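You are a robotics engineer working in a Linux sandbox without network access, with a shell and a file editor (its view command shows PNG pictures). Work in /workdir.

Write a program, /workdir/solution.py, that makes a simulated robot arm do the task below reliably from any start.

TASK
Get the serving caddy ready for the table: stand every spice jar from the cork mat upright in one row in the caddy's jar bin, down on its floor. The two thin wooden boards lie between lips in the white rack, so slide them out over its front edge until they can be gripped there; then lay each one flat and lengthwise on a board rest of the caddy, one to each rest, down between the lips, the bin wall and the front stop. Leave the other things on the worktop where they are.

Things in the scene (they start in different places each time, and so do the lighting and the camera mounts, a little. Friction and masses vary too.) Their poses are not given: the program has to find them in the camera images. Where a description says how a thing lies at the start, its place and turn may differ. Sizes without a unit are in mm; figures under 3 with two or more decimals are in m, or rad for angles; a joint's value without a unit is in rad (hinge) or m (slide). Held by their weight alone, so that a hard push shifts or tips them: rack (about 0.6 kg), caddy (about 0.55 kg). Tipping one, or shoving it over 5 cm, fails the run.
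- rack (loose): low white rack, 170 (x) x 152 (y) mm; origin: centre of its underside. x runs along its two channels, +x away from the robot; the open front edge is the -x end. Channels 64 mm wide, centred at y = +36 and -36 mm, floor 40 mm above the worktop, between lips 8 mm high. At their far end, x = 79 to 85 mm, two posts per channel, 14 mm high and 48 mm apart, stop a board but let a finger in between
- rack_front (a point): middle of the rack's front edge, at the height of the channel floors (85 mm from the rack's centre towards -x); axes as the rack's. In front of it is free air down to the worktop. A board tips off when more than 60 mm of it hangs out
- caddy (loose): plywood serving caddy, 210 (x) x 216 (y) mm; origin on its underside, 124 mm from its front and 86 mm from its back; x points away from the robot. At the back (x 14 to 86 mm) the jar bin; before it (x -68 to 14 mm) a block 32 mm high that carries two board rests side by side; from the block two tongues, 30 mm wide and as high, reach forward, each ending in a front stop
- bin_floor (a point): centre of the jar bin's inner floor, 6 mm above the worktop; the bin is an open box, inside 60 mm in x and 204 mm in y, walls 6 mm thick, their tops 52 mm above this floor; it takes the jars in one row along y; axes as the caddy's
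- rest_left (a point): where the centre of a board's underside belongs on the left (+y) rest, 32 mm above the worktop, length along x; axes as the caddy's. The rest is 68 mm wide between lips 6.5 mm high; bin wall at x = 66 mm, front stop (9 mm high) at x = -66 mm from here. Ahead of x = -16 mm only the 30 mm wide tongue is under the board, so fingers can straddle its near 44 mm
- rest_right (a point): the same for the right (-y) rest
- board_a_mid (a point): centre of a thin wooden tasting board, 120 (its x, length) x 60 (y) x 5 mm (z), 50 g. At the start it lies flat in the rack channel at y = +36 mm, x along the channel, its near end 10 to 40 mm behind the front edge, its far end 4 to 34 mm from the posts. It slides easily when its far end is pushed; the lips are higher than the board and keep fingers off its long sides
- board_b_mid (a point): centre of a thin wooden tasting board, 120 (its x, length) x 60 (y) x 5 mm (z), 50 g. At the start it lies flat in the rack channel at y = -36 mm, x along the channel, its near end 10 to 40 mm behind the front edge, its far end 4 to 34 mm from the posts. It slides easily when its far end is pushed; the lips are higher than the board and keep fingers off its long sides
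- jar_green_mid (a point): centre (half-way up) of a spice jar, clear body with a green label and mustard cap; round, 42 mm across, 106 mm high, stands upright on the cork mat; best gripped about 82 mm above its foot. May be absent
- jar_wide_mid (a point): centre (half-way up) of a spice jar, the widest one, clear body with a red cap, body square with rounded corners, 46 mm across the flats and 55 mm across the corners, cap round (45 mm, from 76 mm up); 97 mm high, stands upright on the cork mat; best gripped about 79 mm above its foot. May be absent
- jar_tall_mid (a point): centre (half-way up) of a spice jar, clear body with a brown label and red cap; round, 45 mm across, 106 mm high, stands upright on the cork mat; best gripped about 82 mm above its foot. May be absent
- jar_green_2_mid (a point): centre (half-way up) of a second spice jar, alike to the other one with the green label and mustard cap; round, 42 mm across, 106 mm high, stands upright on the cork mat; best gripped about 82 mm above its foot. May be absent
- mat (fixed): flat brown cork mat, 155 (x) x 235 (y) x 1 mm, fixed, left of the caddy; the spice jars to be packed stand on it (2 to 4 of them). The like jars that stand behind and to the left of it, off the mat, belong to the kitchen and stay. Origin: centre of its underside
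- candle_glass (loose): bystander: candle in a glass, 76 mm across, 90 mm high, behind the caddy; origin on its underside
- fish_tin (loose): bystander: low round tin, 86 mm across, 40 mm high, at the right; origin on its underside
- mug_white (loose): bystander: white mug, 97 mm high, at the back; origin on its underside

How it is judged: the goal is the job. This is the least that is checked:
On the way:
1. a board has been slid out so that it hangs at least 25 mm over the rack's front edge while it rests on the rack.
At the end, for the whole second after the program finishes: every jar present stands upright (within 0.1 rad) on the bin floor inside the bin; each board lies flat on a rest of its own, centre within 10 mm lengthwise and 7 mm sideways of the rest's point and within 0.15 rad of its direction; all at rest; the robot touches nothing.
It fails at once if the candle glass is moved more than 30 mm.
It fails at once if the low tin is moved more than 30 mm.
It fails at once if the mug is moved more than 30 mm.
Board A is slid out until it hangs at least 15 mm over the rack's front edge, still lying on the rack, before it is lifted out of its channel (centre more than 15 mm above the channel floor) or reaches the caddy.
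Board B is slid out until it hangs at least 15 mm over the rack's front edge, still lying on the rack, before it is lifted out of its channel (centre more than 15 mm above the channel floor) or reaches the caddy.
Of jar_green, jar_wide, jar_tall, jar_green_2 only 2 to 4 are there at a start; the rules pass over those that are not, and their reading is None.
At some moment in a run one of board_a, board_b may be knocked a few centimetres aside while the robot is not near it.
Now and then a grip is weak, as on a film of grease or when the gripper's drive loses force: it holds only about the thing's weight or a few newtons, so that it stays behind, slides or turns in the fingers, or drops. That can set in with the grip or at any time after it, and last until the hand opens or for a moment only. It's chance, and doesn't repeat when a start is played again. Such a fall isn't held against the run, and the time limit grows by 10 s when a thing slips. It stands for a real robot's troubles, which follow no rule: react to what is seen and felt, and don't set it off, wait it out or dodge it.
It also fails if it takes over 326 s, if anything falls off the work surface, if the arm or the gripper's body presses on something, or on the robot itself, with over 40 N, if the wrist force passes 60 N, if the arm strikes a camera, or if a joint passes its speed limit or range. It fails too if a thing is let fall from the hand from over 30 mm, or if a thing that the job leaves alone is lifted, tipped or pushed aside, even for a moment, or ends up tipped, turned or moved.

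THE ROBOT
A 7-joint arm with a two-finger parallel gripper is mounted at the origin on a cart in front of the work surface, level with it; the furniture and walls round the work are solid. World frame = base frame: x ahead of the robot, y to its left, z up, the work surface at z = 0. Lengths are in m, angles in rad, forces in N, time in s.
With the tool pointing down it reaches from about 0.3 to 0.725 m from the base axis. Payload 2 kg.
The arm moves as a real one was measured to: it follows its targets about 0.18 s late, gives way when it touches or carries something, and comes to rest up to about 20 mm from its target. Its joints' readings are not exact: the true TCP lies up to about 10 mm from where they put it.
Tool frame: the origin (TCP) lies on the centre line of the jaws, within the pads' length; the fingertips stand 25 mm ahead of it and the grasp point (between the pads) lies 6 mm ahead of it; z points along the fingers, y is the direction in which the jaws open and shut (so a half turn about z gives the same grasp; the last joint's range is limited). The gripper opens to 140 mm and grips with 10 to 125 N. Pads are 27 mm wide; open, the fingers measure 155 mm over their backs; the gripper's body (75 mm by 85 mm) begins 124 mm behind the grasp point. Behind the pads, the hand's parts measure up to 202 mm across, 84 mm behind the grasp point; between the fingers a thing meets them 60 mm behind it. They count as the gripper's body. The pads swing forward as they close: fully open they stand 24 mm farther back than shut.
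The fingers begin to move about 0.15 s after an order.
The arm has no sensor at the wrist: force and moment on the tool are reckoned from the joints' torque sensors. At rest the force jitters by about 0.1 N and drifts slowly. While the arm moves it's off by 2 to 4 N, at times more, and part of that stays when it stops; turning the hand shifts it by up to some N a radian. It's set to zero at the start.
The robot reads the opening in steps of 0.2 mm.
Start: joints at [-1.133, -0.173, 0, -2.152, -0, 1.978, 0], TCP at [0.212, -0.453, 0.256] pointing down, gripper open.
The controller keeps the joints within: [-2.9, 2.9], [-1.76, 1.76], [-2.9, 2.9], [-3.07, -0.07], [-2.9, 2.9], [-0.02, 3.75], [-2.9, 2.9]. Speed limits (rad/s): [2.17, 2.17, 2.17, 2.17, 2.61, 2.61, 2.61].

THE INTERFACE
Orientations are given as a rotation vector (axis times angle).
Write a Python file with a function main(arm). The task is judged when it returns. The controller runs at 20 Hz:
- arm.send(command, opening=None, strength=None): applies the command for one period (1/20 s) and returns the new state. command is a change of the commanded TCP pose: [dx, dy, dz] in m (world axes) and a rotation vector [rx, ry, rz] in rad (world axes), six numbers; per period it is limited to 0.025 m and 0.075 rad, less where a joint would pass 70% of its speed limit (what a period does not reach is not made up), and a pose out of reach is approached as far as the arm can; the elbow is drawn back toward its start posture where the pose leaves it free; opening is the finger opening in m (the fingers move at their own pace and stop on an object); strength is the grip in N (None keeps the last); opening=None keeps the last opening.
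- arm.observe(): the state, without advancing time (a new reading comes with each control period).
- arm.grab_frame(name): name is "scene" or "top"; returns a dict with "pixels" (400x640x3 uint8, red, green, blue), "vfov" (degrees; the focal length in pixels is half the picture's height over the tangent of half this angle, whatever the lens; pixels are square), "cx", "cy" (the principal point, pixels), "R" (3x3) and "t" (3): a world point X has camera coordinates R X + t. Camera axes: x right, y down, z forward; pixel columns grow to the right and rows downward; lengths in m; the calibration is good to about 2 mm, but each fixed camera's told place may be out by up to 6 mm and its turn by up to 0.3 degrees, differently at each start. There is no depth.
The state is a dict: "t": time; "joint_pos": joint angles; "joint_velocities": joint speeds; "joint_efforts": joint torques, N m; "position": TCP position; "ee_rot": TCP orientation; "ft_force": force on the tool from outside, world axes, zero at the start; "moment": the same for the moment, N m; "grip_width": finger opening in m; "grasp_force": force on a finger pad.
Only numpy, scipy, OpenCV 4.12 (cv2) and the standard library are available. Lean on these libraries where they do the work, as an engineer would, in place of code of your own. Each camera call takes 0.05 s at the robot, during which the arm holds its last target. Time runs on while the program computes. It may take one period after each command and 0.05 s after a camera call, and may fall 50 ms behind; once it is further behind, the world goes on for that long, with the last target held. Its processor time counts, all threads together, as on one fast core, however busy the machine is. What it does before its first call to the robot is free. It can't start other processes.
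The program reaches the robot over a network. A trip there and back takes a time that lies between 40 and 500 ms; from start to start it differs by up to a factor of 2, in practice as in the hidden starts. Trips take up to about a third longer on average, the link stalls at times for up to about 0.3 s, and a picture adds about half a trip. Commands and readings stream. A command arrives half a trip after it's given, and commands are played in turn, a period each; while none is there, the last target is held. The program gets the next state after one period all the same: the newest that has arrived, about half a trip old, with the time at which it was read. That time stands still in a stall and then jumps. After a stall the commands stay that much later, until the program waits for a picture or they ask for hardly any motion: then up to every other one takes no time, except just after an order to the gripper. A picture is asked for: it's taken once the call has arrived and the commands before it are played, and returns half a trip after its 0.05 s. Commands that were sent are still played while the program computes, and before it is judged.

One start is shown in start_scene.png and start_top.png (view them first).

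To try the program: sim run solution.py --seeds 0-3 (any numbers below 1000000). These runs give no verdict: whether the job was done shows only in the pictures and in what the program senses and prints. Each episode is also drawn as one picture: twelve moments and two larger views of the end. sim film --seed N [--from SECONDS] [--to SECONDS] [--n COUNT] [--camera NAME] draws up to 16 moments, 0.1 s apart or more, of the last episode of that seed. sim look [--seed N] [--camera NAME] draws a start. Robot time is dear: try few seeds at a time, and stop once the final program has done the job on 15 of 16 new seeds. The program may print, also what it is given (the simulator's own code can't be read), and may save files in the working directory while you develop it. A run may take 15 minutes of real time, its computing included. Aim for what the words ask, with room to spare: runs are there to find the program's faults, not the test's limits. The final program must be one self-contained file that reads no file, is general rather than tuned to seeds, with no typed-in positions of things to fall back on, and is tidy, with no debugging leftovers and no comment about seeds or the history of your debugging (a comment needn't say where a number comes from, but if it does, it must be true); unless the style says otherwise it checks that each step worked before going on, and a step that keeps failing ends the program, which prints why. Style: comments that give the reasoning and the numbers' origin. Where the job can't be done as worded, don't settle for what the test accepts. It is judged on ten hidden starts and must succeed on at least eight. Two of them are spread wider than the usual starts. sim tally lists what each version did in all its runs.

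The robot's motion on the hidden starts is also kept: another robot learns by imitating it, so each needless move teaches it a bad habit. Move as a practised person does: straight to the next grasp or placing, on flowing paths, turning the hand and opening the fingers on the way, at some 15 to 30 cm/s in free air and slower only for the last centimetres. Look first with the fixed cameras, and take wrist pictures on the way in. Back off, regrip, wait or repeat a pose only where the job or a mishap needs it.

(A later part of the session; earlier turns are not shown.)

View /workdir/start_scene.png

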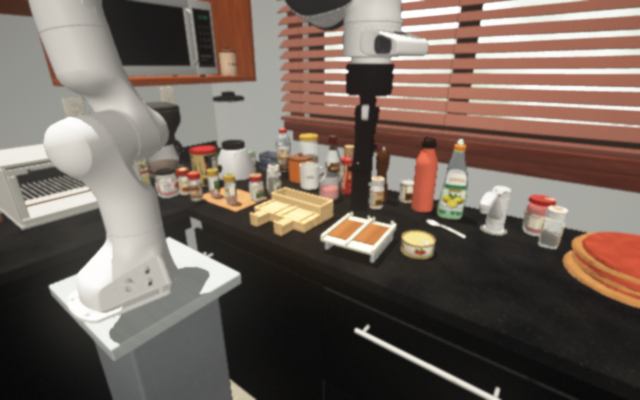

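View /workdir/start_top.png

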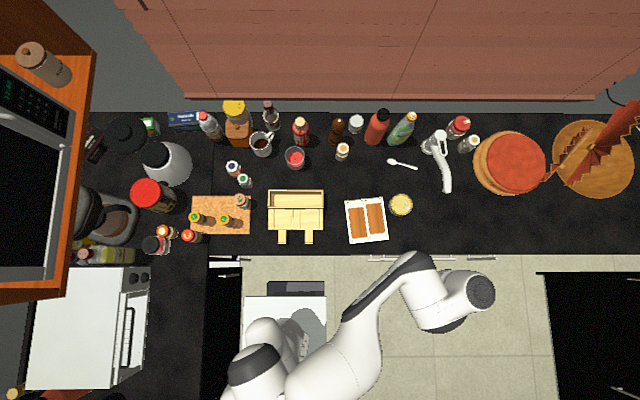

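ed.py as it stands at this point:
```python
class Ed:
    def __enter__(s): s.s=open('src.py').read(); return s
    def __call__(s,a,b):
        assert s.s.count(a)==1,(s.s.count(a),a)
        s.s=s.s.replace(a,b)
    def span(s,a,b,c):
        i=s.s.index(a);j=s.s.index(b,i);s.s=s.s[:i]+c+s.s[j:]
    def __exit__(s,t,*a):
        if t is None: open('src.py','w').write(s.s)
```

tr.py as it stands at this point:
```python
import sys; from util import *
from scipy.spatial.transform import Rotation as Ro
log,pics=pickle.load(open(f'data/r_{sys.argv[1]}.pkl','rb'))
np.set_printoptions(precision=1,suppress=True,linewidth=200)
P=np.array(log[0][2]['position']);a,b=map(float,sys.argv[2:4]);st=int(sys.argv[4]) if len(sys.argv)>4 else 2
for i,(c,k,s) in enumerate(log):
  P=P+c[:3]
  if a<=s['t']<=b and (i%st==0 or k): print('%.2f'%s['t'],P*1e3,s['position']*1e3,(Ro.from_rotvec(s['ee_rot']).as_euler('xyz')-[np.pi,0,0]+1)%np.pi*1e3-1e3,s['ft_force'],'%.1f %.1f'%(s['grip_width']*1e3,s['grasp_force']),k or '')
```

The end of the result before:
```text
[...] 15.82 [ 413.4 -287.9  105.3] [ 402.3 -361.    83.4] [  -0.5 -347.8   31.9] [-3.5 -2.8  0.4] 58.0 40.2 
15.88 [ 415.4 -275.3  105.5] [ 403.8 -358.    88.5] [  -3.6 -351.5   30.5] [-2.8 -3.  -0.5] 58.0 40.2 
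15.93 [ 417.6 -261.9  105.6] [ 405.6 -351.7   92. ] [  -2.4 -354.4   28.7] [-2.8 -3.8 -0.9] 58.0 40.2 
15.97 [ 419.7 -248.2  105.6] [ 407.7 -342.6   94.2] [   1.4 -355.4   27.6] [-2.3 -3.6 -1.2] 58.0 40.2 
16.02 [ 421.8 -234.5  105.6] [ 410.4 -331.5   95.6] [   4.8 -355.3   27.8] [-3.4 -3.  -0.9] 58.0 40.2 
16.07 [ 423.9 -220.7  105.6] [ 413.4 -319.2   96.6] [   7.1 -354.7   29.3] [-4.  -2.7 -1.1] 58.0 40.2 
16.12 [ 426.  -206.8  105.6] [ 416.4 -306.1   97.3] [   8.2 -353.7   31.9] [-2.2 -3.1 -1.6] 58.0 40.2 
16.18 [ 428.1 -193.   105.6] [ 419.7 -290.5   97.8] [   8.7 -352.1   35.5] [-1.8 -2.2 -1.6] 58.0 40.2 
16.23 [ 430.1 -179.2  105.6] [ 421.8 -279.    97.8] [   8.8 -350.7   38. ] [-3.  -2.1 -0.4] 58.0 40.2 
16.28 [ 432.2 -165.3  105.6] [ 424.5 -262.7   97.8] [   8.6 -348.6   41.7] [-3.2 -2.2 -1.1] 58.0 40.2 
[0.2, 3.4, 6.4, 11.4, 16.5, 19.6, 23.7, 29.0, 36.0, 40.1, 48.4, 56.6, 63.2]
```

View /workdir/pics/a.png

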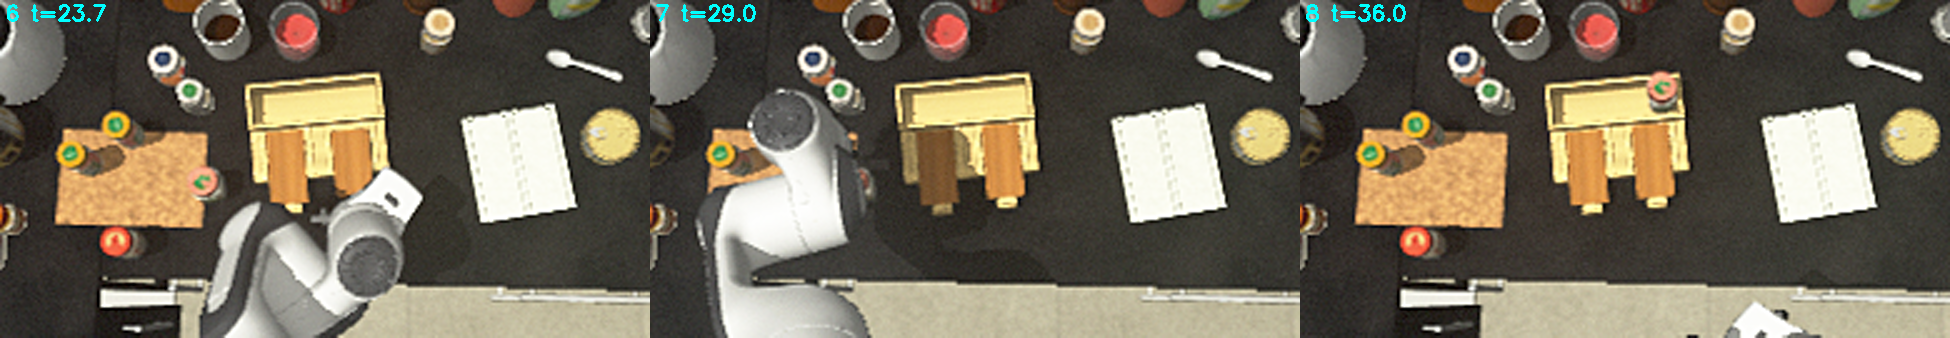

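```bash
cd /workdir; cat > c3.py <<'EOF'
import pickle,glob,os,numpy as np
from src import *
def V(p): return View(p[1],arm_balls(p[2]['joint_pos'],p[2]['grip_width'])+[-.008,0,-.005,0])
log_,pics=pickle.load(open('data/r_46707.pkl','rb'))
v0=V(pics[0]);c=find_fixture(v0,CADDY,plywood)
for i in (7,8):
  v=V(pics[i]);g=c.child(REST_X,REST_Y,REST_Z)
  face = g.world(grid(np.linspace(-0.05, 0.05, 11), (-0.02, 0, 0.02), BOARD_T))
  lvl=np.median(v.sample(v.orange,face))
  print(lvl,v.sample(v.wood,face).mean(),[np.median(v.sample(v.rgb[...,k],face)) for k in range(3)])
  for im in (v.orange,v.orange/lvl):
    b,s=fit_outline(v,im,BOARD,g);print('  ',g.local(b.origin)*1e3,s)
L=[]
for fn in sorted(glob.glob('data/r_*.pkl'),key=os.path.getmtime)[-17:]:
  _,pics=pickle.load(open(fn,'rb'));v=V(pics[0]);r=find_fixture(v,RACK,rack_colour);g=board_in_channel(v,r,1)
  face = g.world(grid(np.linspace(-0.05, 0.05, 11), (-0.02, 0, 0.02), BOARD_T));L.append(np.median(v.sample(v.orange,face)))
print(np.round(L,2))
EOF
python c3.py
```

```text
0.50988907 0.9955492 [np.float32(118.11533), np.float32(82.32748), np.float32(47.40713)]
   [-0.2806607   1.11298663  0.        ] 0.5092592592592593
   [-0.20960863  0.9478158   0.        ] 1.0
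1.0330955 1.0 [np.float32(222.22568), np.float32(150.059), np.float32(73.400246)]
   [-0.14493316  1.25957305  0.        ] 0.9629629629629629
   [-0.14493318  1.259573    0.        ] 0.9629629629629629
[1.03 1.13 1.07 1.02 1.07 1.05 1.11 1.16 1.05 1.09 1.   1.09 0.97 1.08
 1.14 1.02 1.17]
```

```bash
cd /workdir; python - <<'EOF'
from ed import Ed
with Ed() as r:
    r('''    board, share = fit_outline(view, view.orange if image is None else image, BOARD, guess)
''','''    image = view.orange if image is None else image
    board, share = fit_outline(view, image, BOARD, guess)
    if share < 0.7:     # it may lie in the arm's shadow, where it measures half as bright
        board, share = max((board, share), fit_outline(view, 2 * image, BOARD, guess), key=lambda fit: fit[1])
''')
EOF
cat > c4.py <<'EOF'
import pickle,glob,os,numpy as np
import src
from src import *
def V(p): return View(p[1],arm_balls(p[2]['joint_pos'],p[2]['grip_width'])+[-.008,0,-.005,0])
def old(view,guess):
    board, share = fit_outline(view, view.orange, BOARD, guess)
    face = board.world(grid(np.linspace(-0.05, 0.05, 11), (-0.02, 0, 0.02), BOARD_T)); face = face[view.visible(face)]
    return board if share > 0.55 and len(face) and view.sample(view.wood, face).mean() > 0.55 else None
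n=0
for fn in sorted(glob.glob('data/r_*.pkl'),key=os.path.getmtime)[-17:]:
  _,pics=pickle.load(open(fn,'rb'));v=V(pics[0]);c=find_fixture(v,CADDY,plywood);r=find_fixture(v,RACK,rack_colour)
  for i,p in enumerate(pics):
    v=V(p)
    for k,g in enumerate([c.child(REST_X,s*REST_Y,REST_Z) for s in (1,-1)]+[board_in_channel(v,r,s) for s in (1,-1)]):
      if g is None: continue
      a,b=old(v,g),fit_board(v,g);n+=1
      if a!=b: print(fn,i,round(p[2]['t'],1),k,a and (g.local(a.origin)*1e3).round(1),b and (g.local(b.origin)*1e3).round(1),v.visible(g.world(grid((-0.04, 0.04), (-0.02, 0.02)))).all())
print(n)
EOF
python c4.py
```

```text
data/r_76716.pkl 1 3.3 3 [ 1.  -0.3  0. ] [ 1.  -0.6  0. ] False
data/r_46707.pkl 7 29.0 0 None [-0.2  1.   0. ] True
572
```

```bash
cd /workdir; grep -v '#D' src.py > solution.py; python -m pyflakes solution.py; awk 'length>120' solution.py; python -c "
import cv2,glob,numpy as np
ims=[]
for s in (400,401):
  a=cv2.imread(glob.glob(f'pics/film_*_{s}.png')[0]); ims.append(np.hstack([a[860:980,220:340],a[860:980,810:930]]))
cv2.imwrite('pics/a.png',cv2.resize(np.vstack(ims),None,fx=5,fy=5,interpolation=cv2.INTER_CUBIC))"
```

View /workdir/pics/a.png

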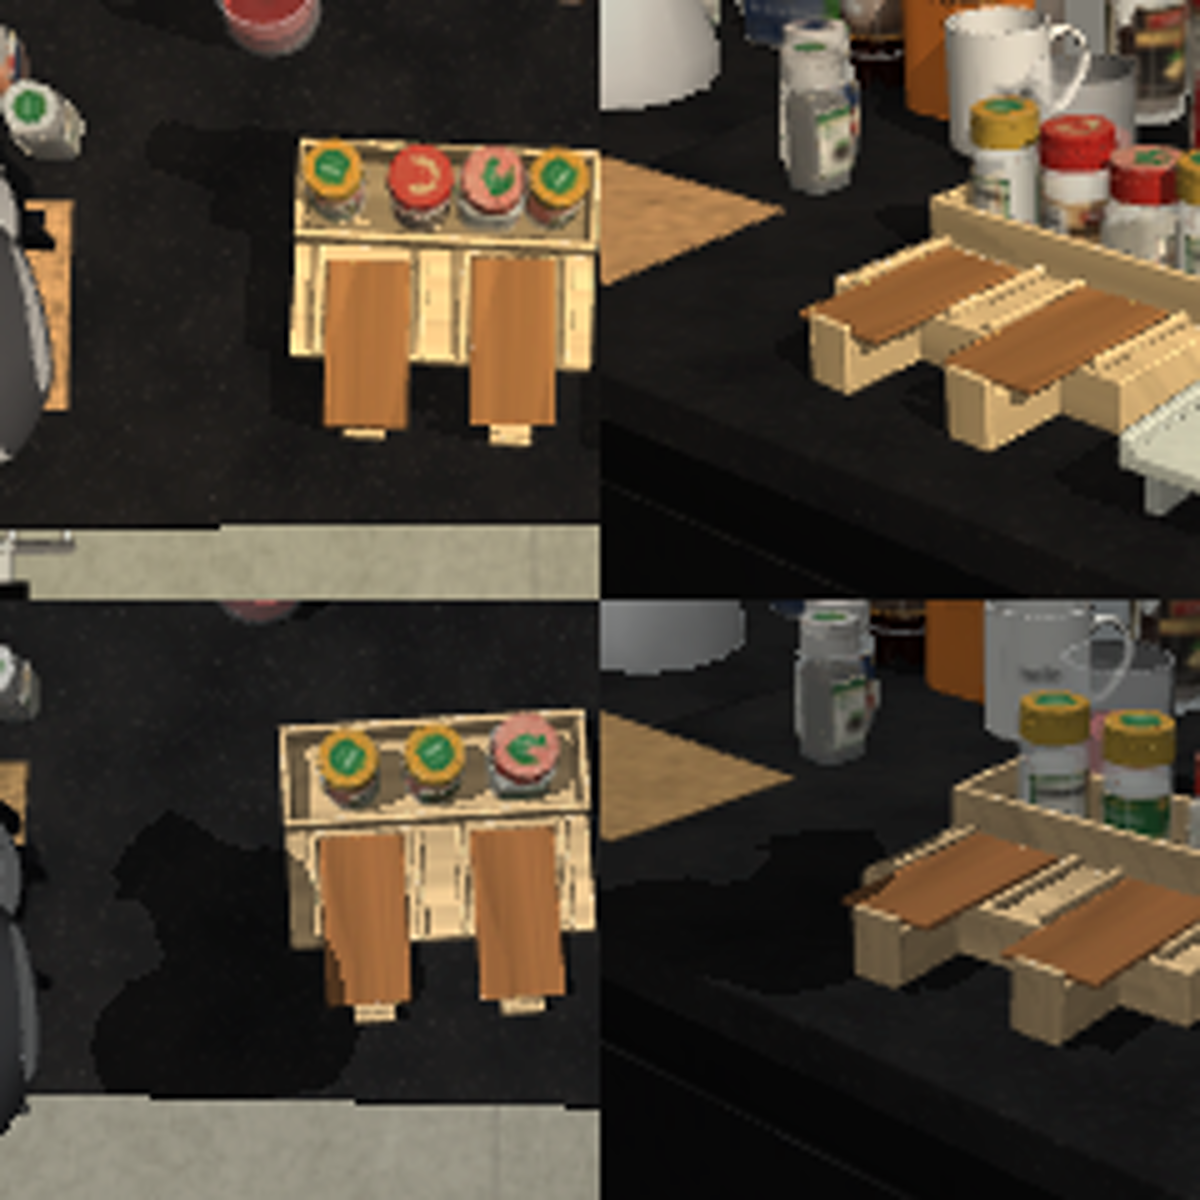

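```bash
cd /workdir; sim run solution.py --seeds 500-507 | grep -v -e drawn -e printed:
```

```text
seed 500: ran (70.24 s, 0.44 s of it while the program computed)
  peaks (forces smoothed over 0.04 s; joint_speed as a share of its limit): {'wrist_N': 9.48, 'joint_speed': 0.52}
    8.6 s: the grip went weak
    14.9 s: the grip went weak
    Done. Boards from their rests' points (mm): [[-2.7, -1.3], [1.3, -1.8]] Jars from the bin's middle (mm): [[2.0, -77.0], [2.0, -31.0], [-2.0, 20.0], [1.0, 75.0]]
seed 501: ran (58.27 s, 0.23 s of it while the program computed)
  peaks (forces smoothed over 0.04 s; joint_speed as a share of its limit): {'wrist_N': 9.04, 'joint_speed': 0.46}
    Done. Boards from their rests' points (mm): [[-2.4, 1.1], [-3.6, -0.1]] Jars from the bin's middle (mm): [[-1.0, -75.0], [2.0, -24.0], [0.0, 23.0], [-4.0, 77.0]]
seed 502: ran (46.31 s, 0.23 s of it while the program computed)
  peaks (forces smoothed over 0.04 s; joint_speed as a share of its limit): {'wrist_N': 20.9, 'joint_speed': 0.58}
    Done. Boards from their rests' points (mm): [[1.9, 0.5], [-0.2, 0.0]] Jars from the bin's middle (mm): [[3.0, -44.0], [-1.0, 43.0]]
seed 503: ran (64.14 s, 0.27 s of it while the program computed)
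  peaks (forces smoothed over 0.04 s; joint_speed as a share of its limit): {'wrist_N': 13.52, 'joint_speed': 0.46}
    Done. Boards from their rests' points (mm): [[-6.8, 3.3], [2.8, 1.2]] Jars from the bin's middle (mm): [[1.0, -76.0], [2.0, -27.0], [1.0, 25.0], [-2.0, 78.0]]
seed 504: ran (69.34 s, 0.28 s of it while the program computed)
  peaks (forces smoothed over 0.04 s; joint_speed as a share of its limit): {'wrist_N': 10.73, 'joint_speed': 0.6}
    9.5 s: the grip went weak
    Done. Boards from their rests' points (mm): [[1.0, -2.1], [-1.6, 2.6]] Jars from the bin's middle (mm): [[2.0, -76.0], [-2.0, -30.0], [3.0, 17.0], [-3.0, 71.0]]
seed 505: ran (69.59 s, 0.38 s of it while the program computed)
  peaks (forces smoothed over 0.04 s; joint_speed as a share of its limit): {'wrist_N': 26.51, 'joint_speed': 0.59}
    31.9 s: the hand has run into something
    47.7 s: the jar does not go into the bin
    56.8 s: the fingers did not close on the thing
    64.8 s: the fingers did not close on the thing
    Stopped: a jar is missing from the bin and cannot be seen standing
seed 506: ran (49.9 s, 0.28 s of it while the program computed)
  peaks (forces smoothed over 0.04 s; joint_speed as a share of its limit): {'wrist_N': 8.93, 'joint_speed': 0.63}
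    9.0 s: the grip went weak
    Done. Boards from their rests' points (mm): [[-3.0, -2.9], [3.2, 4.2]] Jars from the bin's middle (mm): [[2.0, -44.0], [2.0, 39.0]]
seed 507: ran (70.15 s, 0.35 s of it while the program computed)
  peaks (forces smoothed over 0.04 s; joint_speed as a share of its limit): {'wrist_N': 10.71, 'joint_speed': 0.48}
    52.7 s: the grip went weak
    Done. Boards from their rests' points (mm): [[2.7, 0.8], [-2.7, -1.6]] Jars from the bin's middle (mm): [[-0.0, -62.0], [1.0, -1.0], [-3.0, 60.0]]
8 run
```

View /workdir/pics/film_70_505.png

```bash
cd /workdir; ls pics/film_*_505.png; sim tally | tail -2; sim film --seed 505 --from 26 --to 35 --n 16 --camera top
```

```text
The path /workdir/pics/film_70_505.png does not exist. Please provide a valid path.
```

```text
pics/film_85_505.png
version 19, solution.py: 8 runs, on seeds 400-407; peak wrist force 14 N, highest fall 8 mm, largest shift of a thing to be left alone 0 mm
version 20, solution.py as it stands: 8 runs, on seeds 500-507; peak wrist force 26 N, highest fall 21 mm, largest shift of a thing to be left alone 0 mm
picture: /workdir/pics/part_9_505.png
```

View /workdir/pics/film_85_505.png

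View /workdir/pics/part_9_505.png

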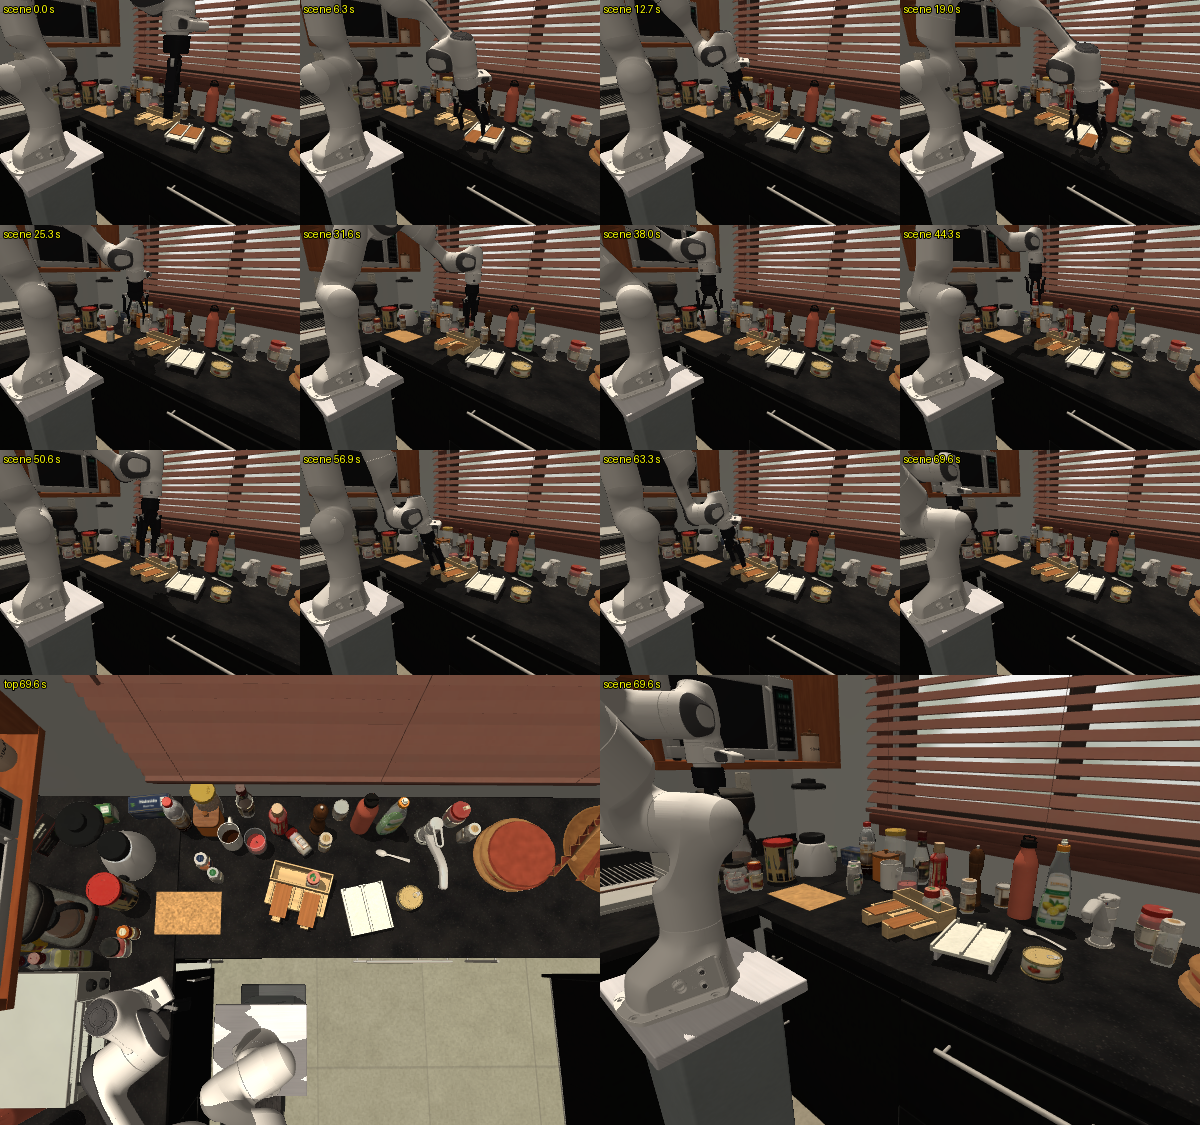

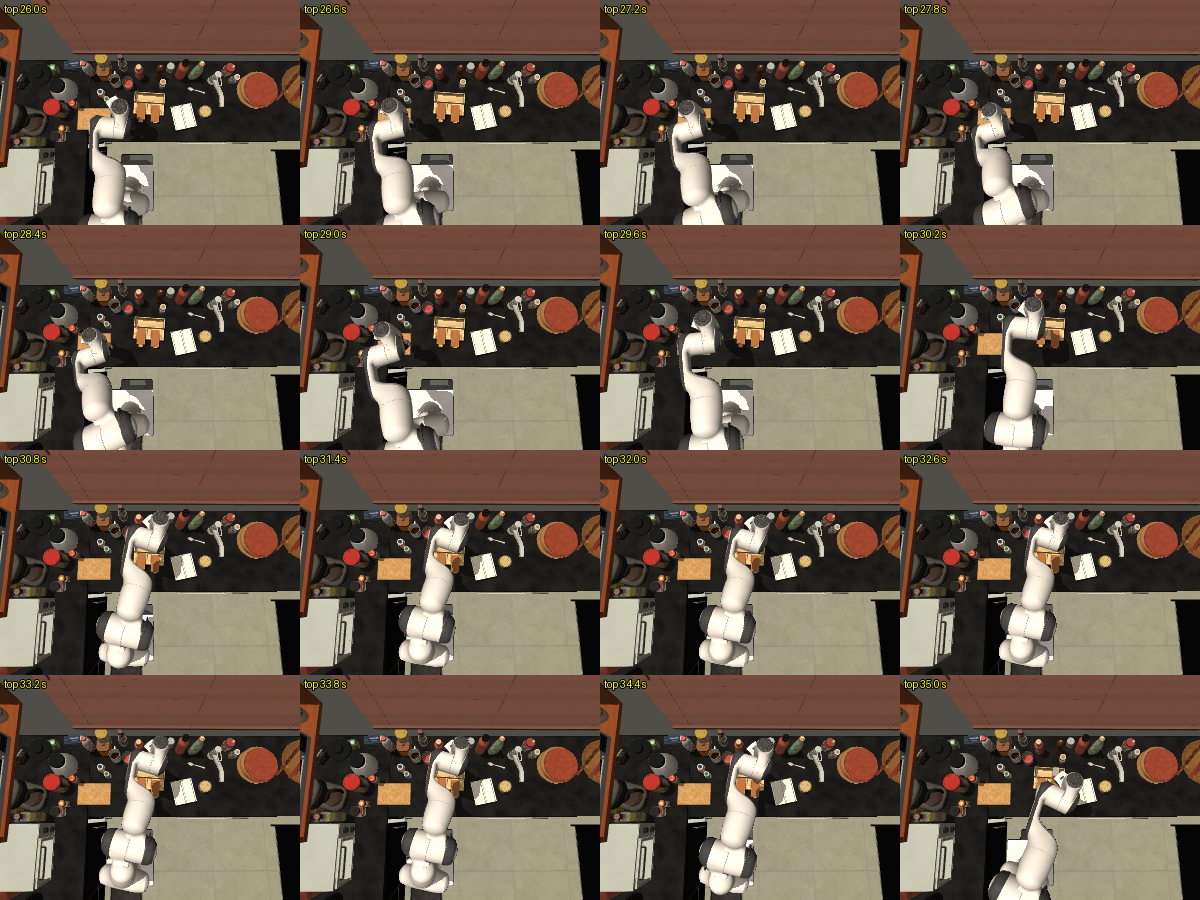

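```bash
cd /workdir; cat src.py rec.py > dev.py; sim run dev.py --seeds 505,502 2>&1 | grep -v -e 'tip contrast' -e drawn
```

```text
seed 505: ran (58.03 s, 0.31 s of it while the program computed)
  peaks (forces smoothed over 0.04 s; joint_speed as a share of its limit): {'wrist_N': 10.97, 'joint_speed': 0.53}
  printed:
    [0.2] survey [0.571, -0.124, -0.072, 0.0] [0.484, -0.363, 0.201, 0.0] [0.486, -0.325, 0.2, 0.04] [0.505, -0.395, 0.203, 0.04] [('wide', [0.445, 0.155, 0.001]), ('tall', [0.567, 0.395, 0.001])] 0
    [3.4] touch [5.0, 6.0, 0.0] [5.7, -0.2, 9.0, 3.9, 14.0] [-3.0, 2.4, 3.9]
    [6.6] overhang 0.0462 [0.486, -0.363, 0.195, 0.0] [4.0, 0.9, 1.5, -15.1, 0.5]
    [7.9] gripped 0.0582 40.3541 [-1.6, -0.4, -1.7, 0.6, -4.9]
    [10.5] hover [0.4, -0.1, -1.5, -3.3, -4.8] miss [-3.1, 2.4, 0.0] 0.013
    [10.9] gate [-1.6, 1.0, 2.4, 2.7, -1.0]
    [11.5] down None [0.4, 0.2, 1.6, -2.7, -0.8]
    [15.1] touch [4.5, 6.5, -0.5] [4.2, -2.2, 11.0, -0.5, 14.4] [-1.2, 1.4, 3.2]
    [18.3] overhang 0.0461 [0.485, -0.365, 0.203, 0.0] [3.9, -0.8, 4.1, -18.8, 7.2]
    [19.7] gripped 0.058 40.5053 [-1.5, -0.0, -0.4, 2.0, -4.2]
    [22.1] hover [-1.7, 0.2, -1.5, -3.9, -5.9] miss [-2.1, 1.8, 0.0] 0.0325
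    [22.7] gate [-1.7, 0.2, 0.7, -0.8, -2.4]
    [23.3] down None [0.5, 0.6, 2.2, -5.2, 1.2]
    [27.6] wide at grasp [-1.2, -1.0, 6.1, 3.9, 1.9] yaw 0.6592 0.0655
    [28.2] gripped 0.0435 40.5189 [0.6, -0.4, -0.2, 2.3, 1.1]
    [31.1] gate [-2.6, 1.6, 16.5, 1.7, 4.9] 0.0435
    [32.4] down True [2.9, -0.1, 2.6, -3.3, 1.4] y -0.0413 0
    [37.6] blocked 0.4521 0.3825 [3.8, 3.6, 12.7, -1.7, 2.4]
    [38.2] tall at grasp [0.8, 0.3, -3.6, -0.1, 10.5] yaw -1.0473 0.3825
    [38.7] jar error [5.9, -1.0, 0.0]
    [38.9] gripped 0.0424 40.0842 [0.4, -0.9, 4.4, -0.7, -1.6]
    [42.1] gate [-0.2, 2.1, 22.3, -4.9, 2.2] 0.0424
    [42.6] down True [0.7, 1.4, 44.5, 1.6, 1.0] y 0.0415 0
    [44.1] down False [-2.3, -0.4, 0.9, -1.8, -0.5] y 0.0415 0
    [46.3] survey [0.572, -0.124, -0.064, 0.0] [0.485, -0.365, 0.203, 0.0] [0.525, -0.069, -0.064, 0.032] [0.508, -0.168, -0.064, 0.032] [] 2
    [50.8] gripped 0.0582 40.069 [1.4, -1.0, 2.6, 1.8, -2.1]
    [51.9] hover [0.1, 1.4, 1.5, 1.1, 0.8] miss [2.7, -1.4, 0.0] -0.0001
    [52.9] gate [-1.7, -0.9, 1.3, -0.6, -3.9]
    [53.6] down None [4.7, 3.4, 4.9, 0.7, 17.0]
    [56.5] survey [0.572, -0.124, -0.064, 0.0] [0.485, -0.365, 0.203, 0.0] [0.525, -0.068, -0.066, 0.032] [0.519, -0.168, -0.073, 0.032] [] 2
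    Done. Boards from their rests' points (mm): [[1.4, 0.5], [2.1, 5.2]] Jars from the bin's middle (mm): [[5.0, -42.0], [0.0, 45.0]]
    KEY 96963
seed 502: ran (44.04 s, 0.19 s of it while the program computed)
  peaks (forces smoothed over 0.04 s; joint_speed as a share of its limit): {'wrist_N': 10.4, 'joint_speed': 0.58}
  printed:
    [0.2] survey [0.491, -0.025, 0.172, 0.0] [0.424, -0.371, -0.017, 0.0] [0.428, -0.336, -0.012, 0.04] [0.423, -0.407, -0.022, 0.04] [('wide', [0.506, 0.2, 0.001]), ('tall', [0.406, 0.366, 0.001])] 0
    [3.2] touch [6.0, 1.0, 0.3] [6.1, -0.9, 8.7, 5.6, 17.3] [-3.2, 2.2, 5.3]
    [6.7] overhang 0.0476 [0.424, -0.371, -0.017, 0.0] [3.9, -0.1, 2.3, -15.0, 3.7]
    [8.1] gripped 0.058 40.8982 [-0.2, -0.3, -1.2, 4.7, -8.1]
    [11.1] hover [1.1, 1.9, -1.3, -3.8, -3.0] miss [-0.7, 1.0, 0.0] 0.0272
    [11.5] gate [-1.2, 1.2, 3.4, 8.8, 3.5]
    [12.1] down None [1.2, -0.6, 2.8, -9.5, 3.0]
    [16.2] touch [6.5, 1.0, -0.0] [3.2, -2.8, 12.3, 0.4, 15.5] [-3.0, 2.4, 4.8]
    [19.1] overhang 0.047 [0.424, -0.371, -0.017, 0.0] [2.5, -0.7, 5.7, -15.5, 3.5]
    [20.5] gripped 0.058 41.0101 [-0.4, 0.9, 0.0, 2.8, -4.6]
    [23.5] hover [1.6, 0.6, -0.6, 1.7, -1.1] miss [-1.7, -0.1, 0.0] 0.0043
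    [23.9] gate [-1.4, -0.5, 4.1, 4.9, 3.6]
    [24.6] down None [0.9, 0.8, 2.2, -0.7, 2.2]
    [28.6] wide at grasp [1.7, -0.1, 6.5, 4.7, 1.6] yaw 0.1336 0.0129
    [29.1] gripped 0.0435 40.4349 [2.8, 1.1, 1.3, 6.4, 0.4]
    [31.4] gate [-0.6, 0.5, 26.8, 2.1, -1.7] 0.0435
    [32.4] down False [-0.3, -0.3, 0.6, 1.8, 0.8] y -0.0413 0
    [36.1] tall at grasp [0.9, 1.2, 5.9, -2.7, -1.7] yaw -0.0027 0.0
    [36.5] jar error [2.4, -1.1, 0.0]
    [36.7] gripped 0.043 39.4713 [1.4, 1.8, 0.5, -1.8, -0.6]
    [39.2] gate [-2.0, 2.1, 29.0, -2.2, 0.5] 0.043
    [40.2] down False [-0.9, 0.2, 1.4, 0.7, 0.2] y 0.0411 0
    [42.6] survey [0.491, -0.025, 0.172, 0.0] [0.424, -0.371, -0.017, 0.0] [0.43, 0.016, 0.156, 0.032] [0.449, -0.084, 0.181, 0.032] [] 2
    Done. Boards from their rests' points (mm): [[-1.3, -0.6], [-0.2, 1.1]] Jars from the bin's middle (mm): [[2.0, -43.0], [-1.0, 43.0]]
    KEY 92011
2 run
```

```bash
cd /workdir; python tr.py 96963 30.6 32.6 1; echo; python tr.py 96963 41.6 44.3 1; python tr.py 96963 37 39.6 2; sim film --seed 505 --from 42.3 --to 42.9 --n 2 --camera scene
```

```text
30.60 [ 626.8 -174.7  178.9] [ 593.4 -140.4  225.9] [  -3.3    5.1 1588.5] [-1.7 -1.9 -2.5] 43.5 40.5 
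30.65 [ 627.3 -175.4  171.8] [ 599.  -149.1  225.1] [  -5.2    1.2 1565.7] [-1.  -2.7 -2.8] 43.5 40.5 
30.70 [ 627.5 -175.7  168.5] [ 604.2 -156.8  222.9] [  -7.9   -1.5 1546.4] [-0.6 -3.  -1.5] 43.5 40.5 
30.75 [ 627.5 -176.6  167.9] [ 607.9 -163.   218.9] [  -7.1   -4.3 1530.9] [-1.  -3.8 -1.3] 43.5 40.5 
30.80 [ 627.3 -177.8  167. ] [ 611.  -167.9  213. ] [  -7.1   -6.3 1519.3] [-0.7 -3.6 -0.5] 43.5 40.5 
30.85 [ 627.7 -179.   164.6] [ 613.2 -171.4  205.4] [  -6.7   -7.1 1511.2] [-0.9 -2.7 -2.3] 43.5 40.5 
30.90 [ 627.9 -180.1  164.9] [ 614.3 -173.6  197.5] [  -3.3   -7.3 1506.3] [-2.2 -2.6 -3.8] 43.5 40.5 
30.95 [ 628.3 -180.9  164.3] [ 615.4 -175.   190.2] [  -0.5   -7.2 1503.6] [-2.1 -2.7 -2. ] 43.5 40.5 
31.00 [ 628.5 -181.5  164.1] [ 617.  -176.1  183.3] [   0.9   -6.7 1502. ] [-1.7 -2.  -2.7] 43.5 40.5 
31.05 [ 629.2 -182.4  163.5] [ 618.6 -176.8  176.8] [   1.5   -6.  1501. ] [-1.1 -2.1 -3. ] 43.5 40.5 
31.10 [ 630.2 -182.8  155.5] [ 619.9 -177.5  170.9] [   2.4   -5.1 1500.3] [-1.1 -2.4 -3.3] 43.5 40.5 
31.15 [ 628.6 -182.7  149.1] [ 620.8 -177.8  166.1] [   3.8   -4.6 1499.8] [-1.  -2.4 -4.7] 43.5 40.5 
31.20 [ 627.2 -181.9  141.7] [ 621.4 -178.1  162.7] [   4.7   -4.3 1499.2] [-1.5 -2.5 -3.7] 43.5 40.5 
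31.25 [ 627.4 -181.3  136.3] [ 621.9 -178.3  160.4] [   5.1   -4.2 1498.6] [-1.8 -2.  -4.3] 43.5 40.5 
31.30 [ 627.6 -180.6  131.9] [ 621.7 -178.3  158.9] [   6.6   -4.8 1498.1] [-2.  -1.6 -3.4] 43.5 40.5 
31.35 [ 627.8 -179.8  125.9] [ 621.5 -178.3  158.3] [   7.5   -5.5 1497.5] [-2.3 -1.8 -3.1] 43.5 40.5 
31.40 [ 628.  -179.4  123.7] [ 621.5 -178.2  158.1] [   7.6   -6.1 1497.1] [-2.3 -1.7 -2.5] 43.5 40.5 
31.45 [ 628.1 -179.   116.6] [ 621.7 -178.3  158.1] [   6.8   -6.6 1496.6] [-2.8 -1.3 -2.2] 43.5 40.5 
31.50 [ 628.2 -178.8  110.4] [ 623.  -178.6  157.4] [   3.3   -6.3 1496.3] [-2.6 -1.8 -1.3] 43.5 40.5 
31.55 [ 628.1 -179.   107.7] [ 624.2 -179.   155.3] [  -0.7   -5.7 1496.1] [-1.4 -1.4 -1.4] 43.5 40.5 
31.60 [ 627.6 -180.   108.5] [ 624.8 -179.3  151.5] [  -3.5   -5.2 1495.8] [-1.1 -0.8 -2.3] 43.5 40.5 
31.65 [ 627.  -181.4  103.2] [ 623.7 -179.   146.7] [  -1.5   -6.1 1495.6] [-2.5 -2.3 -2. ] 43.5 40.6 
31.70 [ 626.4 -183.    99.8] [ 623.2 -178.8  141.1] [  -1.4   -6.5 1495.3] [-2.2 -2.3 -1.6] 43.5 40.6 
31.75 [ 626.1 -183.5   97.1] [ 623.2 -178.8  135. ] [  -2.4   -6.7 1495.2] [-0.4 -1.8 -2.8] 43.5 40.6 
31.80 [ 626.  -183.4   94.8] [ 623.1 -178.6  128.7] [  -2.3   -7.  1495.3] [-0.7 -2.9 -2.4] 43.5 40.6 
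31.85 [ 625.9 -183.4   96.4] [ 623.2 -178.4  122.5] [  -2.4   -7.3 1495.4] [-1.3 -2.6 -2.3] 43.5 40.6 
31.90 [ 625.3 -183.1   97.1] [ 623.2 -178.4  116.3] [  -2.3   -7.5 1495.4] [-1.  -2.4 -3.6] 43.5 40.6 
31.95 [ 624.7 -182.9   96.3] [ 623.1 -178.3  110.7] [  -1.6   -7.8 1495.4] [-2.3 -2.5 -5.5] 43.5 40.6 
32.00 [ 624.  -182.6   96.5] [ 622.8 -178.2  106.2] [  -0.3   -7.9 1495.1] [-2.1 -2.9 -2.7] 43.5 40.6 
32.05 [ 623.3 -182.4   97.3] [ 622.8 -178.4  102.5] [   0.1   -7.6 1495.1] [-1.8 -1.9 -3.1] 43.5 40.6 
32.10 [ 622.6 -181.9   98.3] [ 622.8 -178.7   99.4] [   0.1   -6.6 1495.1] [-1.1 -2.2 -2.5] 43.5 40.6 
32.15 [ 622.  -181.4   99.3] [ 623.7 -178.8   99.2] [  -2.4   -5.4 1495.5] [-1.2 -2.3 -0.8] 43.5 40.6 
32.20 [ 621.8 -181.5   99.3] [ 624.1 -178.8   99. ] [  -3.7   -4.3 1495.7] [-3.1 -1.4  1.6] 43.5 40.7 
32.25 [ 621.5 -181.7   99.3] [ 624.2 -178.7   99. ] [  -3.4   -3.5 1495.8] [-2.8 -0.7  4. ] 43.5 40.9 
32.30 [ 621.2 -181.7   99.3] [ 624.1 -178.7   98.9] [  -3.2   -2.9 1495.8] [-2.8 -0.8  3.4] 43.5 40.9 
32.35 [ 621.  -181.7   99.3] [ 624.2 -178.7   98.9] [  -3.2   -2.5 1495.9] [-2.6 -0.9  4. ] 43.5 41.0 
32.40 [ 620.8 -181.7  103.9] [ 624.1 -178.6   98.9] [  -3.    -2.3 1496. ] [-2.5 -0.9  3.8] 43.5 41.0 {'opening': 0.064, 'strength': 40}
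32.45 [ 620.6 -181.7  103.9] [ 624.1 -178.6   98.9] [  -2.9   -2.1 1496.2] [-2.1 -1.   3.2] 43.5 40.9 
32.50 [ 620.4 -181.6  103.9] [ 624.1 -178.6   98.9] [  -3.1   -1.9 1496.5] [-1.9 -1.3  2.7] 43.5 40.9 
32.55 [ 620.2 -181.6  103.9] [ 624.1 -178.6   98.9] [  -3.4   -1.5 1496.9] [-1.9 -1.2  2.4] 43.5 40.9 
32.60 [ 619.8 -181.6  104. ] [ 624.  -178.5   99. ] [  -3.8   -1.2 1497.3] [-1.7 -1.2  2.6] 43.5 40.8 

41.61 [626.8 -77.  232.2] [613.2 -27.3 251.8] [  14.1    1.5 1350.5] [-1.3 -1.3 -2.4] 42.4 40.0 
41.66 [627.1 -78.7 221.9] [613.5 -39.4 252. ] [  13.3    0.2 1377.1] [-1.7 -3.1 -2.3] 42.4 40.0 
41.71 [627.3 -78.1 220.4] [614.5 -50.5 252.1] [  11.8   -1.1 1401.8] [-2.3 -3.2 -1.6] 42.4 40.0 
41.76 [627.7 -80.4 216.1] [615.7 -60.2 251. ] [  10.2   -2.4 1424.2] [-1.  -3.6 -2.1] 42.4 40.0 
41.81 [627.9 -83.  208.1] [617.  -68.3 248.1] [   8.6   -3.5 1443.2] [-1.5 -3.7 -1.3] 42.4 40.0 
41.86 [628.  -84.4 200.8] [618.2 -74.8 243.5] [   8.3   -3.9 1459. ] [-2.3 -3.1 -1.1] 42.4 40.0 
41.91 [628.  -84.9 194.9] [619.7 -79.6 237.3] [   7.7   -4.2 1471.2] [-0.9 -3.3 -3. ] 42.4 40.0 
41.96 [628.  -85.2 194.7] [620.8 -82.7 230.2] [   8.9   -3.9 1479.9] [-2.2 -2.2 -3.3] 42.4 40.0 
42.01 [628.  -85.3 193.4] [621.6 -84.5 223. ] [  10.8   -2.8 1486.3] [-2.3 -3.3 -2.3] 42.4 40.0 
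42.06 [628.  -85.4 191.2] [622.6 -85.6 216. ] [  11.7   -1.7 1490.8] [-1.9 -2.6 -1.8] 42.4 40.0 
42.11 [627.8 -85.5 190.3] [623.5 -86.  208.9] [  11.9   -0.6 1494.3] [-1.1 -1.7 -2.7] 42.4 40.0 
42.16 [627.9 -85.2 182.2] [624.1 -86.5 202. ] [  12.4    0.4 1496.5] [-0.8 -2.4 -4.3] 42.4 40.0 
42.21 [628.  -84.6 175.7] [624.1 -86.7 196. ] [  14.     1.2 1497.9] [-0.9 -1.7 -3.9] 42.4 40.0 
42.26 [628.  -84.3 168.6] [624.  -86.8 191.5] [  15.6    1.7 1498.9] [-1.7 -2.2 -4. ] 42.4 40.0 
42.31 [628.  -84.2 163.1] [623.9 -86.9 188.4] [  16.3    1.9 1499.5] [-0.6 -2.5 -3.1] 42.4 40.0 
42.36 [627.9 -84.2 158.7] [623.9 -86.9 186.2] [  16.3    1.7 1499.8] [-1.1 -3.  -2.6] 42.4 40.0 
42.41 [627.9 -84.2 152.7] [624.3 -86.9 184.3] [  14.3    1.5 1500. ] [-0.9 -2.8 -1.5] 42.4 40.0 
42.46 [627.9 -84.3 150.5] [624.6 -86.8 181.5] [  11.7    1.2 1500.2] [-0.8 -2.4 -1.1] 42.4 40.0 
42.51 [627.1 -85.5 156.5] [624.8 -86.8 177.6] [   9.3    1.  1500.4] [-1.6 -2.2 -1.1] 42.4 40.0 
42.56 [626.5 -86.8 153.7] [624.7 -86.8 172.8] [   7.7    0.8 1500.8] [-1.8 -1.6 -1.3] 42.4 40.0 
42.61 [625.8 -88.  151.4] [624.4 -86.9 167.2] [   7.1    0.5 1500.8] [-0.8 -3.5 -1.4] 42.4 40.0 
42.66 [624.3 -87.9 173.3] [624.1 -86.9 161.3] [   7.     0.5 1501. ] [-0.5 -2.1 -2.3] 42.4 40.0 
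42.71 [622.3 -86.9 185.9] [623.6 -87.  155.8] [   8.     0.4 1500.9] [-1.1 -2.1 -3.8] 42.4 40.0 
42.76 [621.9 -86.4 189.5] [622.8 -87.  151.7] [  10.4    0.4 1500.7] [-1.7 -1.9 -3.8] 42.4 40.0 
42.81 [621.4 -87.5 186.2] [622.4 -87.  149.2] [  11.5    0.4 1500.7] [-2.3 -2.3 -3.6] 42.4 40.0 
42.86 [621.4 -87.5 187.4] [622.4 -87.1 148.3] [  11.4    0.4 1500.5] [-3.9 -2.3 -5. ] 42.4 40.0 
42.91 [621.9 -88.2 186.1] [623.2 -87.  149.8] [   9.2    0.4 1500.7] [-1.9 -2.5 -5.7] 42.4 40.0 
42.96 [622.2 -88.3 186.8] [624.  -86.6 154.2] [   7.9   -0.1 1501. ] [-2.  -3.1 -4.2] 42.4 40.0 
43.01 [622.1 -88.3 186.4] [624.6 -85.9 160.8] [   8.    -1.  1501.1] [-2.1 -2.3 -2.9] 42.4 40.0 
43.06 [623.8 -88.6 186.4] [625.6 -85.2 167.6] [   5.6   -1.9 1501.3] [-0.7 -2.1 -1.8] 42.4 40.0 
43.11 [623.8 -88.5 186.8] [626.4 -84.8 173.5] [   1.7   -2.5 1501.6] [-0.7 -1.8 -1.4] 42.4 40.0 
43.16 [624.1 -88.5 180.8] [627.3 -84.7 177.7] [  -3.9   -2.6 1502.1] [-2.7 -1.9 -1.5] 42.4 40.0 
43.21 [625.3 -88.8 173.5] [628.  -84.8 180.4] [  -8.2   -2.3 1502.6] [-1.9 -2.2 -1.4] 42.4 39.9 
43.26 [626.3 -89.4 165.1] [628.3 -85.1 182. ] [ -10.6   -2.  1502.8] [-1.8 -1.5 -1.7] 42.4 39.9 
43.31 [626.6 -90.2 158.8] [628.3 -85.4 182.5] [ -11.3   -1.7 1503. ] [-1.4 -1.6 -1.9] 42.4 39.9 
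43.36 [626.  -91.  154.4] [628.1 -85.6 182.2] [ -10.7   -1.5 1503. ] [-1.  -1.8 -2. ] 42.4 39.9 
43.41 [625.9 -91.2 152.9] [627.  -85.7 181.1] [  -8.4   -1.5 1502.4] [-1.  -2.5 -2. ] 42.4 40.0 
43.46 [625.6 -91.7 146. ] [625.6 -85.7 178.9] [  -5.7   -1.5 1501.1] [-0.5 -2.7 -0.1] 42.4 39.9 
43.51 [625.4 -92.1 140. ] [624.5 -85.7 175.3] [  -4.    -1.2 1500. ] [-0.9 -1.9 -0. ] 42.4 40.0 
43.56 [625.3 -92.4 137.7] [623.7 -85.8 170.4] [  -2.5   -0.6 1499.4] [-0.4 -1.6 -1.5] 42.4 40.0 
43.61 [625.5 -91.9 138. ] [623.1 -86.1 164.6] [  -0.7   -0.1 1499.4] [-1.7 -2.1 -1.4] 42.4 40.0 
43.66 [625.3 -92.3 132.8] [622.4 -86.5 158.7] [   1.7    0.5 1499.2] [-1.3 -1.9 -2.5] 42.4 40.0 
43.71 [625.2 -92.4 129.4] [622.1 -87.  152.9] [   3.1    1.  1498.8] [-1.2 -1.7 -2.7] 42.4 40.0 
43.76 [625.2 -92.4 126.6] [622.  -87.4 147.1] [   3.8    1.1 1498.1] [-1.4 -2.1 -2.5] 42.4 40.0 
43.81 [625.2 -92.3 124.7] [621.8 -87.9 141.8] [   4.8    1.4 1497.7] [-2.2 -2.8 -3.5] 42.4 40.0 
43.86 [625.2 -92.2 126.1] [621.5 -88.3 137.3] [   6.5    1.8 1497.6] [-1.2 -2.  -2.8] 42.4 40.0 
43.91 [625.3 -92.1 126. ] [621.4 -88.6 133.6] [   7.     2.1 1497.6] [-1.4 -3.6 -3.8] 42.4 40.0 
43.96 [625.4 -92.  124.5] [621.5 -88.7 130.5] [   6.9    2.2 1497.4] [-1.5 -2.  -2.7] 42.4 40.0 
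44.01 [625.5 -91.9 123.9] [621.6 -88.7 127.7] [   6.5    2.1 1497.3] [-0.8 -1.7 -3.2] 42.4 40.0 
44.06 [625.6 -91.9 123.6] [621.5 -88.8 125.3] [   6.3    2.2 1497.3] [-1.4 -2.2 -2.5] 42.4 40.0 
44.11 [625.8 -91.8 123.5] [621.4 -88.7 123.5] [   6.8    2.1 1497.4] [-2.2 -1.3 -3.1] 42.4 40.0 
44.16 [625.9 -91.8 126.4] [621.4 -88.6 123. ] [   6.7    2.1 1497.7] [-3.8 -1.5 -0.2] 42.4 39.9 {'opening': 0.063, 'strength': 40}
44.21 [626.1 -91.7 126.4] [621.6 -88.6 123. ] [   6.3    1.9 1497.9] [-3.2 -1.6 -0.3] 42.4 40.0 
44.26 [626.2 -91.7 126.5] [621.6 -88.5 123. ] [   6.2    1.9 1498.1] [-3.2 -1.6 -0.2] 42.4 40.0 
37.00 [574.9 401.7 108.8] [574.1 395.6 137.8] [ -2.9  -0.2 439.2] [-2.3 -1.6 -2. ] 72.0 0.0 
37.10 [574.6 401.6 102.8] [574.3 396.3 131.6] [ -2.6  -0.1 440.8] [-2.2 -1.4 -1.6] 72.0 0.0 
37.20 [574.2 401.3  96.8] [574.1 396.9 125.2] [ -2.3   0.4 442.4] [-1.5 -0.8 -1.3] 72.0 0.0 
37.30 [573.7 400.9  96.9] [573.9 397.1 119. ] [ -2.1   0.6 443.8] [-2.2  0.2 -0.1] 72.0 0.0 
37.40 [571.6 399.1  97.9] [573.7 397.1 112.9] [ -1.8   0.6 445. ] [-0.9 -0.8 -1.4] 72.0 0.0 
37.50 [570.5 398.1  98.1] [573.6 397.2 107.2] [ -0.8  -0.1 445.8] [-4.7 -2.8 12.8] 72.0 9.4 
37.60 [570.  397.7  97.1] [573.9 397.5 107.3] [  2.1  -1.5 449.4] [-3.5 -1.4  5.8] 72.0 4.1 
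37.70 [573.2 400.7 114.3] [574.  397.6 107.3] [  3.8  -2.2 451.2] [-3.7 -1.9  5.2] 72.0 3.6 
37.80 [572.  399.7 117.7] [574.  397.7 107.2] [  4.2  -3.  451.7] [-3.4 -2.   5.5] 72.0 3.7 
37.90 [571.5 399.3 119.6] [574.1 397.7 107.2] [  4.3  -5.9 451.6] [-3.  -1.8  5.6] 72.0 3.7 
38.00 [571.5 399.3 120.5] [574.2 397.7 107.1] [  4.5  -8.7 451.5] [-3.  -1.8  6.4] 72.0 3.9 
38.10 [571.8 399.6 120.7] [574.6 397.9 108.4] [  4.  -11.1 451.5] [-1.8 -1.  -1.2] 72.0 0.0 
38.20 [572.4 400.1 120.1] [574.8 397.9 109.6] [  2.1 -10.5 451.9] [-0.7 -0.9 -1.4] 72.0 0.0 
38.25 [572.7 400.4 119.7] [574.1 397.5 110.7] [  0.6  -6.7 452.3] [-1.3 -1.6 -2.3] 72.0 0.0 {'opening': 0.0, 'strength': 40}
38.71 [572.6 400.4 119.7] [574.  396.8 117.1] [ -5.3   1.4 452.3] [-2.3 -1.5 -2.2] 56.0 0.1 
38.81 [572.6 400.3 119.8] [574.6 396.8 117.9] [ -5.2   0.8 451.4] [-2.6  0.1 -2.7] 42.4 39.9 
38.91 [572.6 400.4 119.8] [574.4 396.7 117.7] [ -5.3   1.6 451.4] [-2.9 -0.4 -1.2] 42.4 40.1 
39.01 [571.  399.4 133.5] [574.4 396.8 117.7] [ -5.4   1.5 451.4] [-2.7 -0.2 -1.7] 42.4 40.0 
39.11 [570.8 399.7 147.9] [574.4 396.8 117.6] [ -5.5   1.6 451.2] [-2.8 -0.3 -1.5] 42.4 40.0 
39.21 [570.6 400.  170. ] [574.2 396.7 118.2] [ -5.7   2.8 450.9] [-3.3  0.3 -3.5] 42.4 39.9 
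39.31 [570.3 400.5 194.2] [573.9 396.9 121.7] [ -5.6   6.7 450.2] [-1.7 -0.9 -5. ] 42.4 39.9 
39.41 [570.1 400.8 220.1] [574.5 397.5 131.3] [ -5.2   9.6 449.7] [-1.3  0.3 -4.6] 42.4 39.9 
39.51 [570.8 396.3 237.6] [575.1 397.9 149.3] [ -5.4  11.7 449.1] [-1.6  0.1 -4.7] 42.4 39.9 
picture: /workdir/pics/part_10_505.png
```

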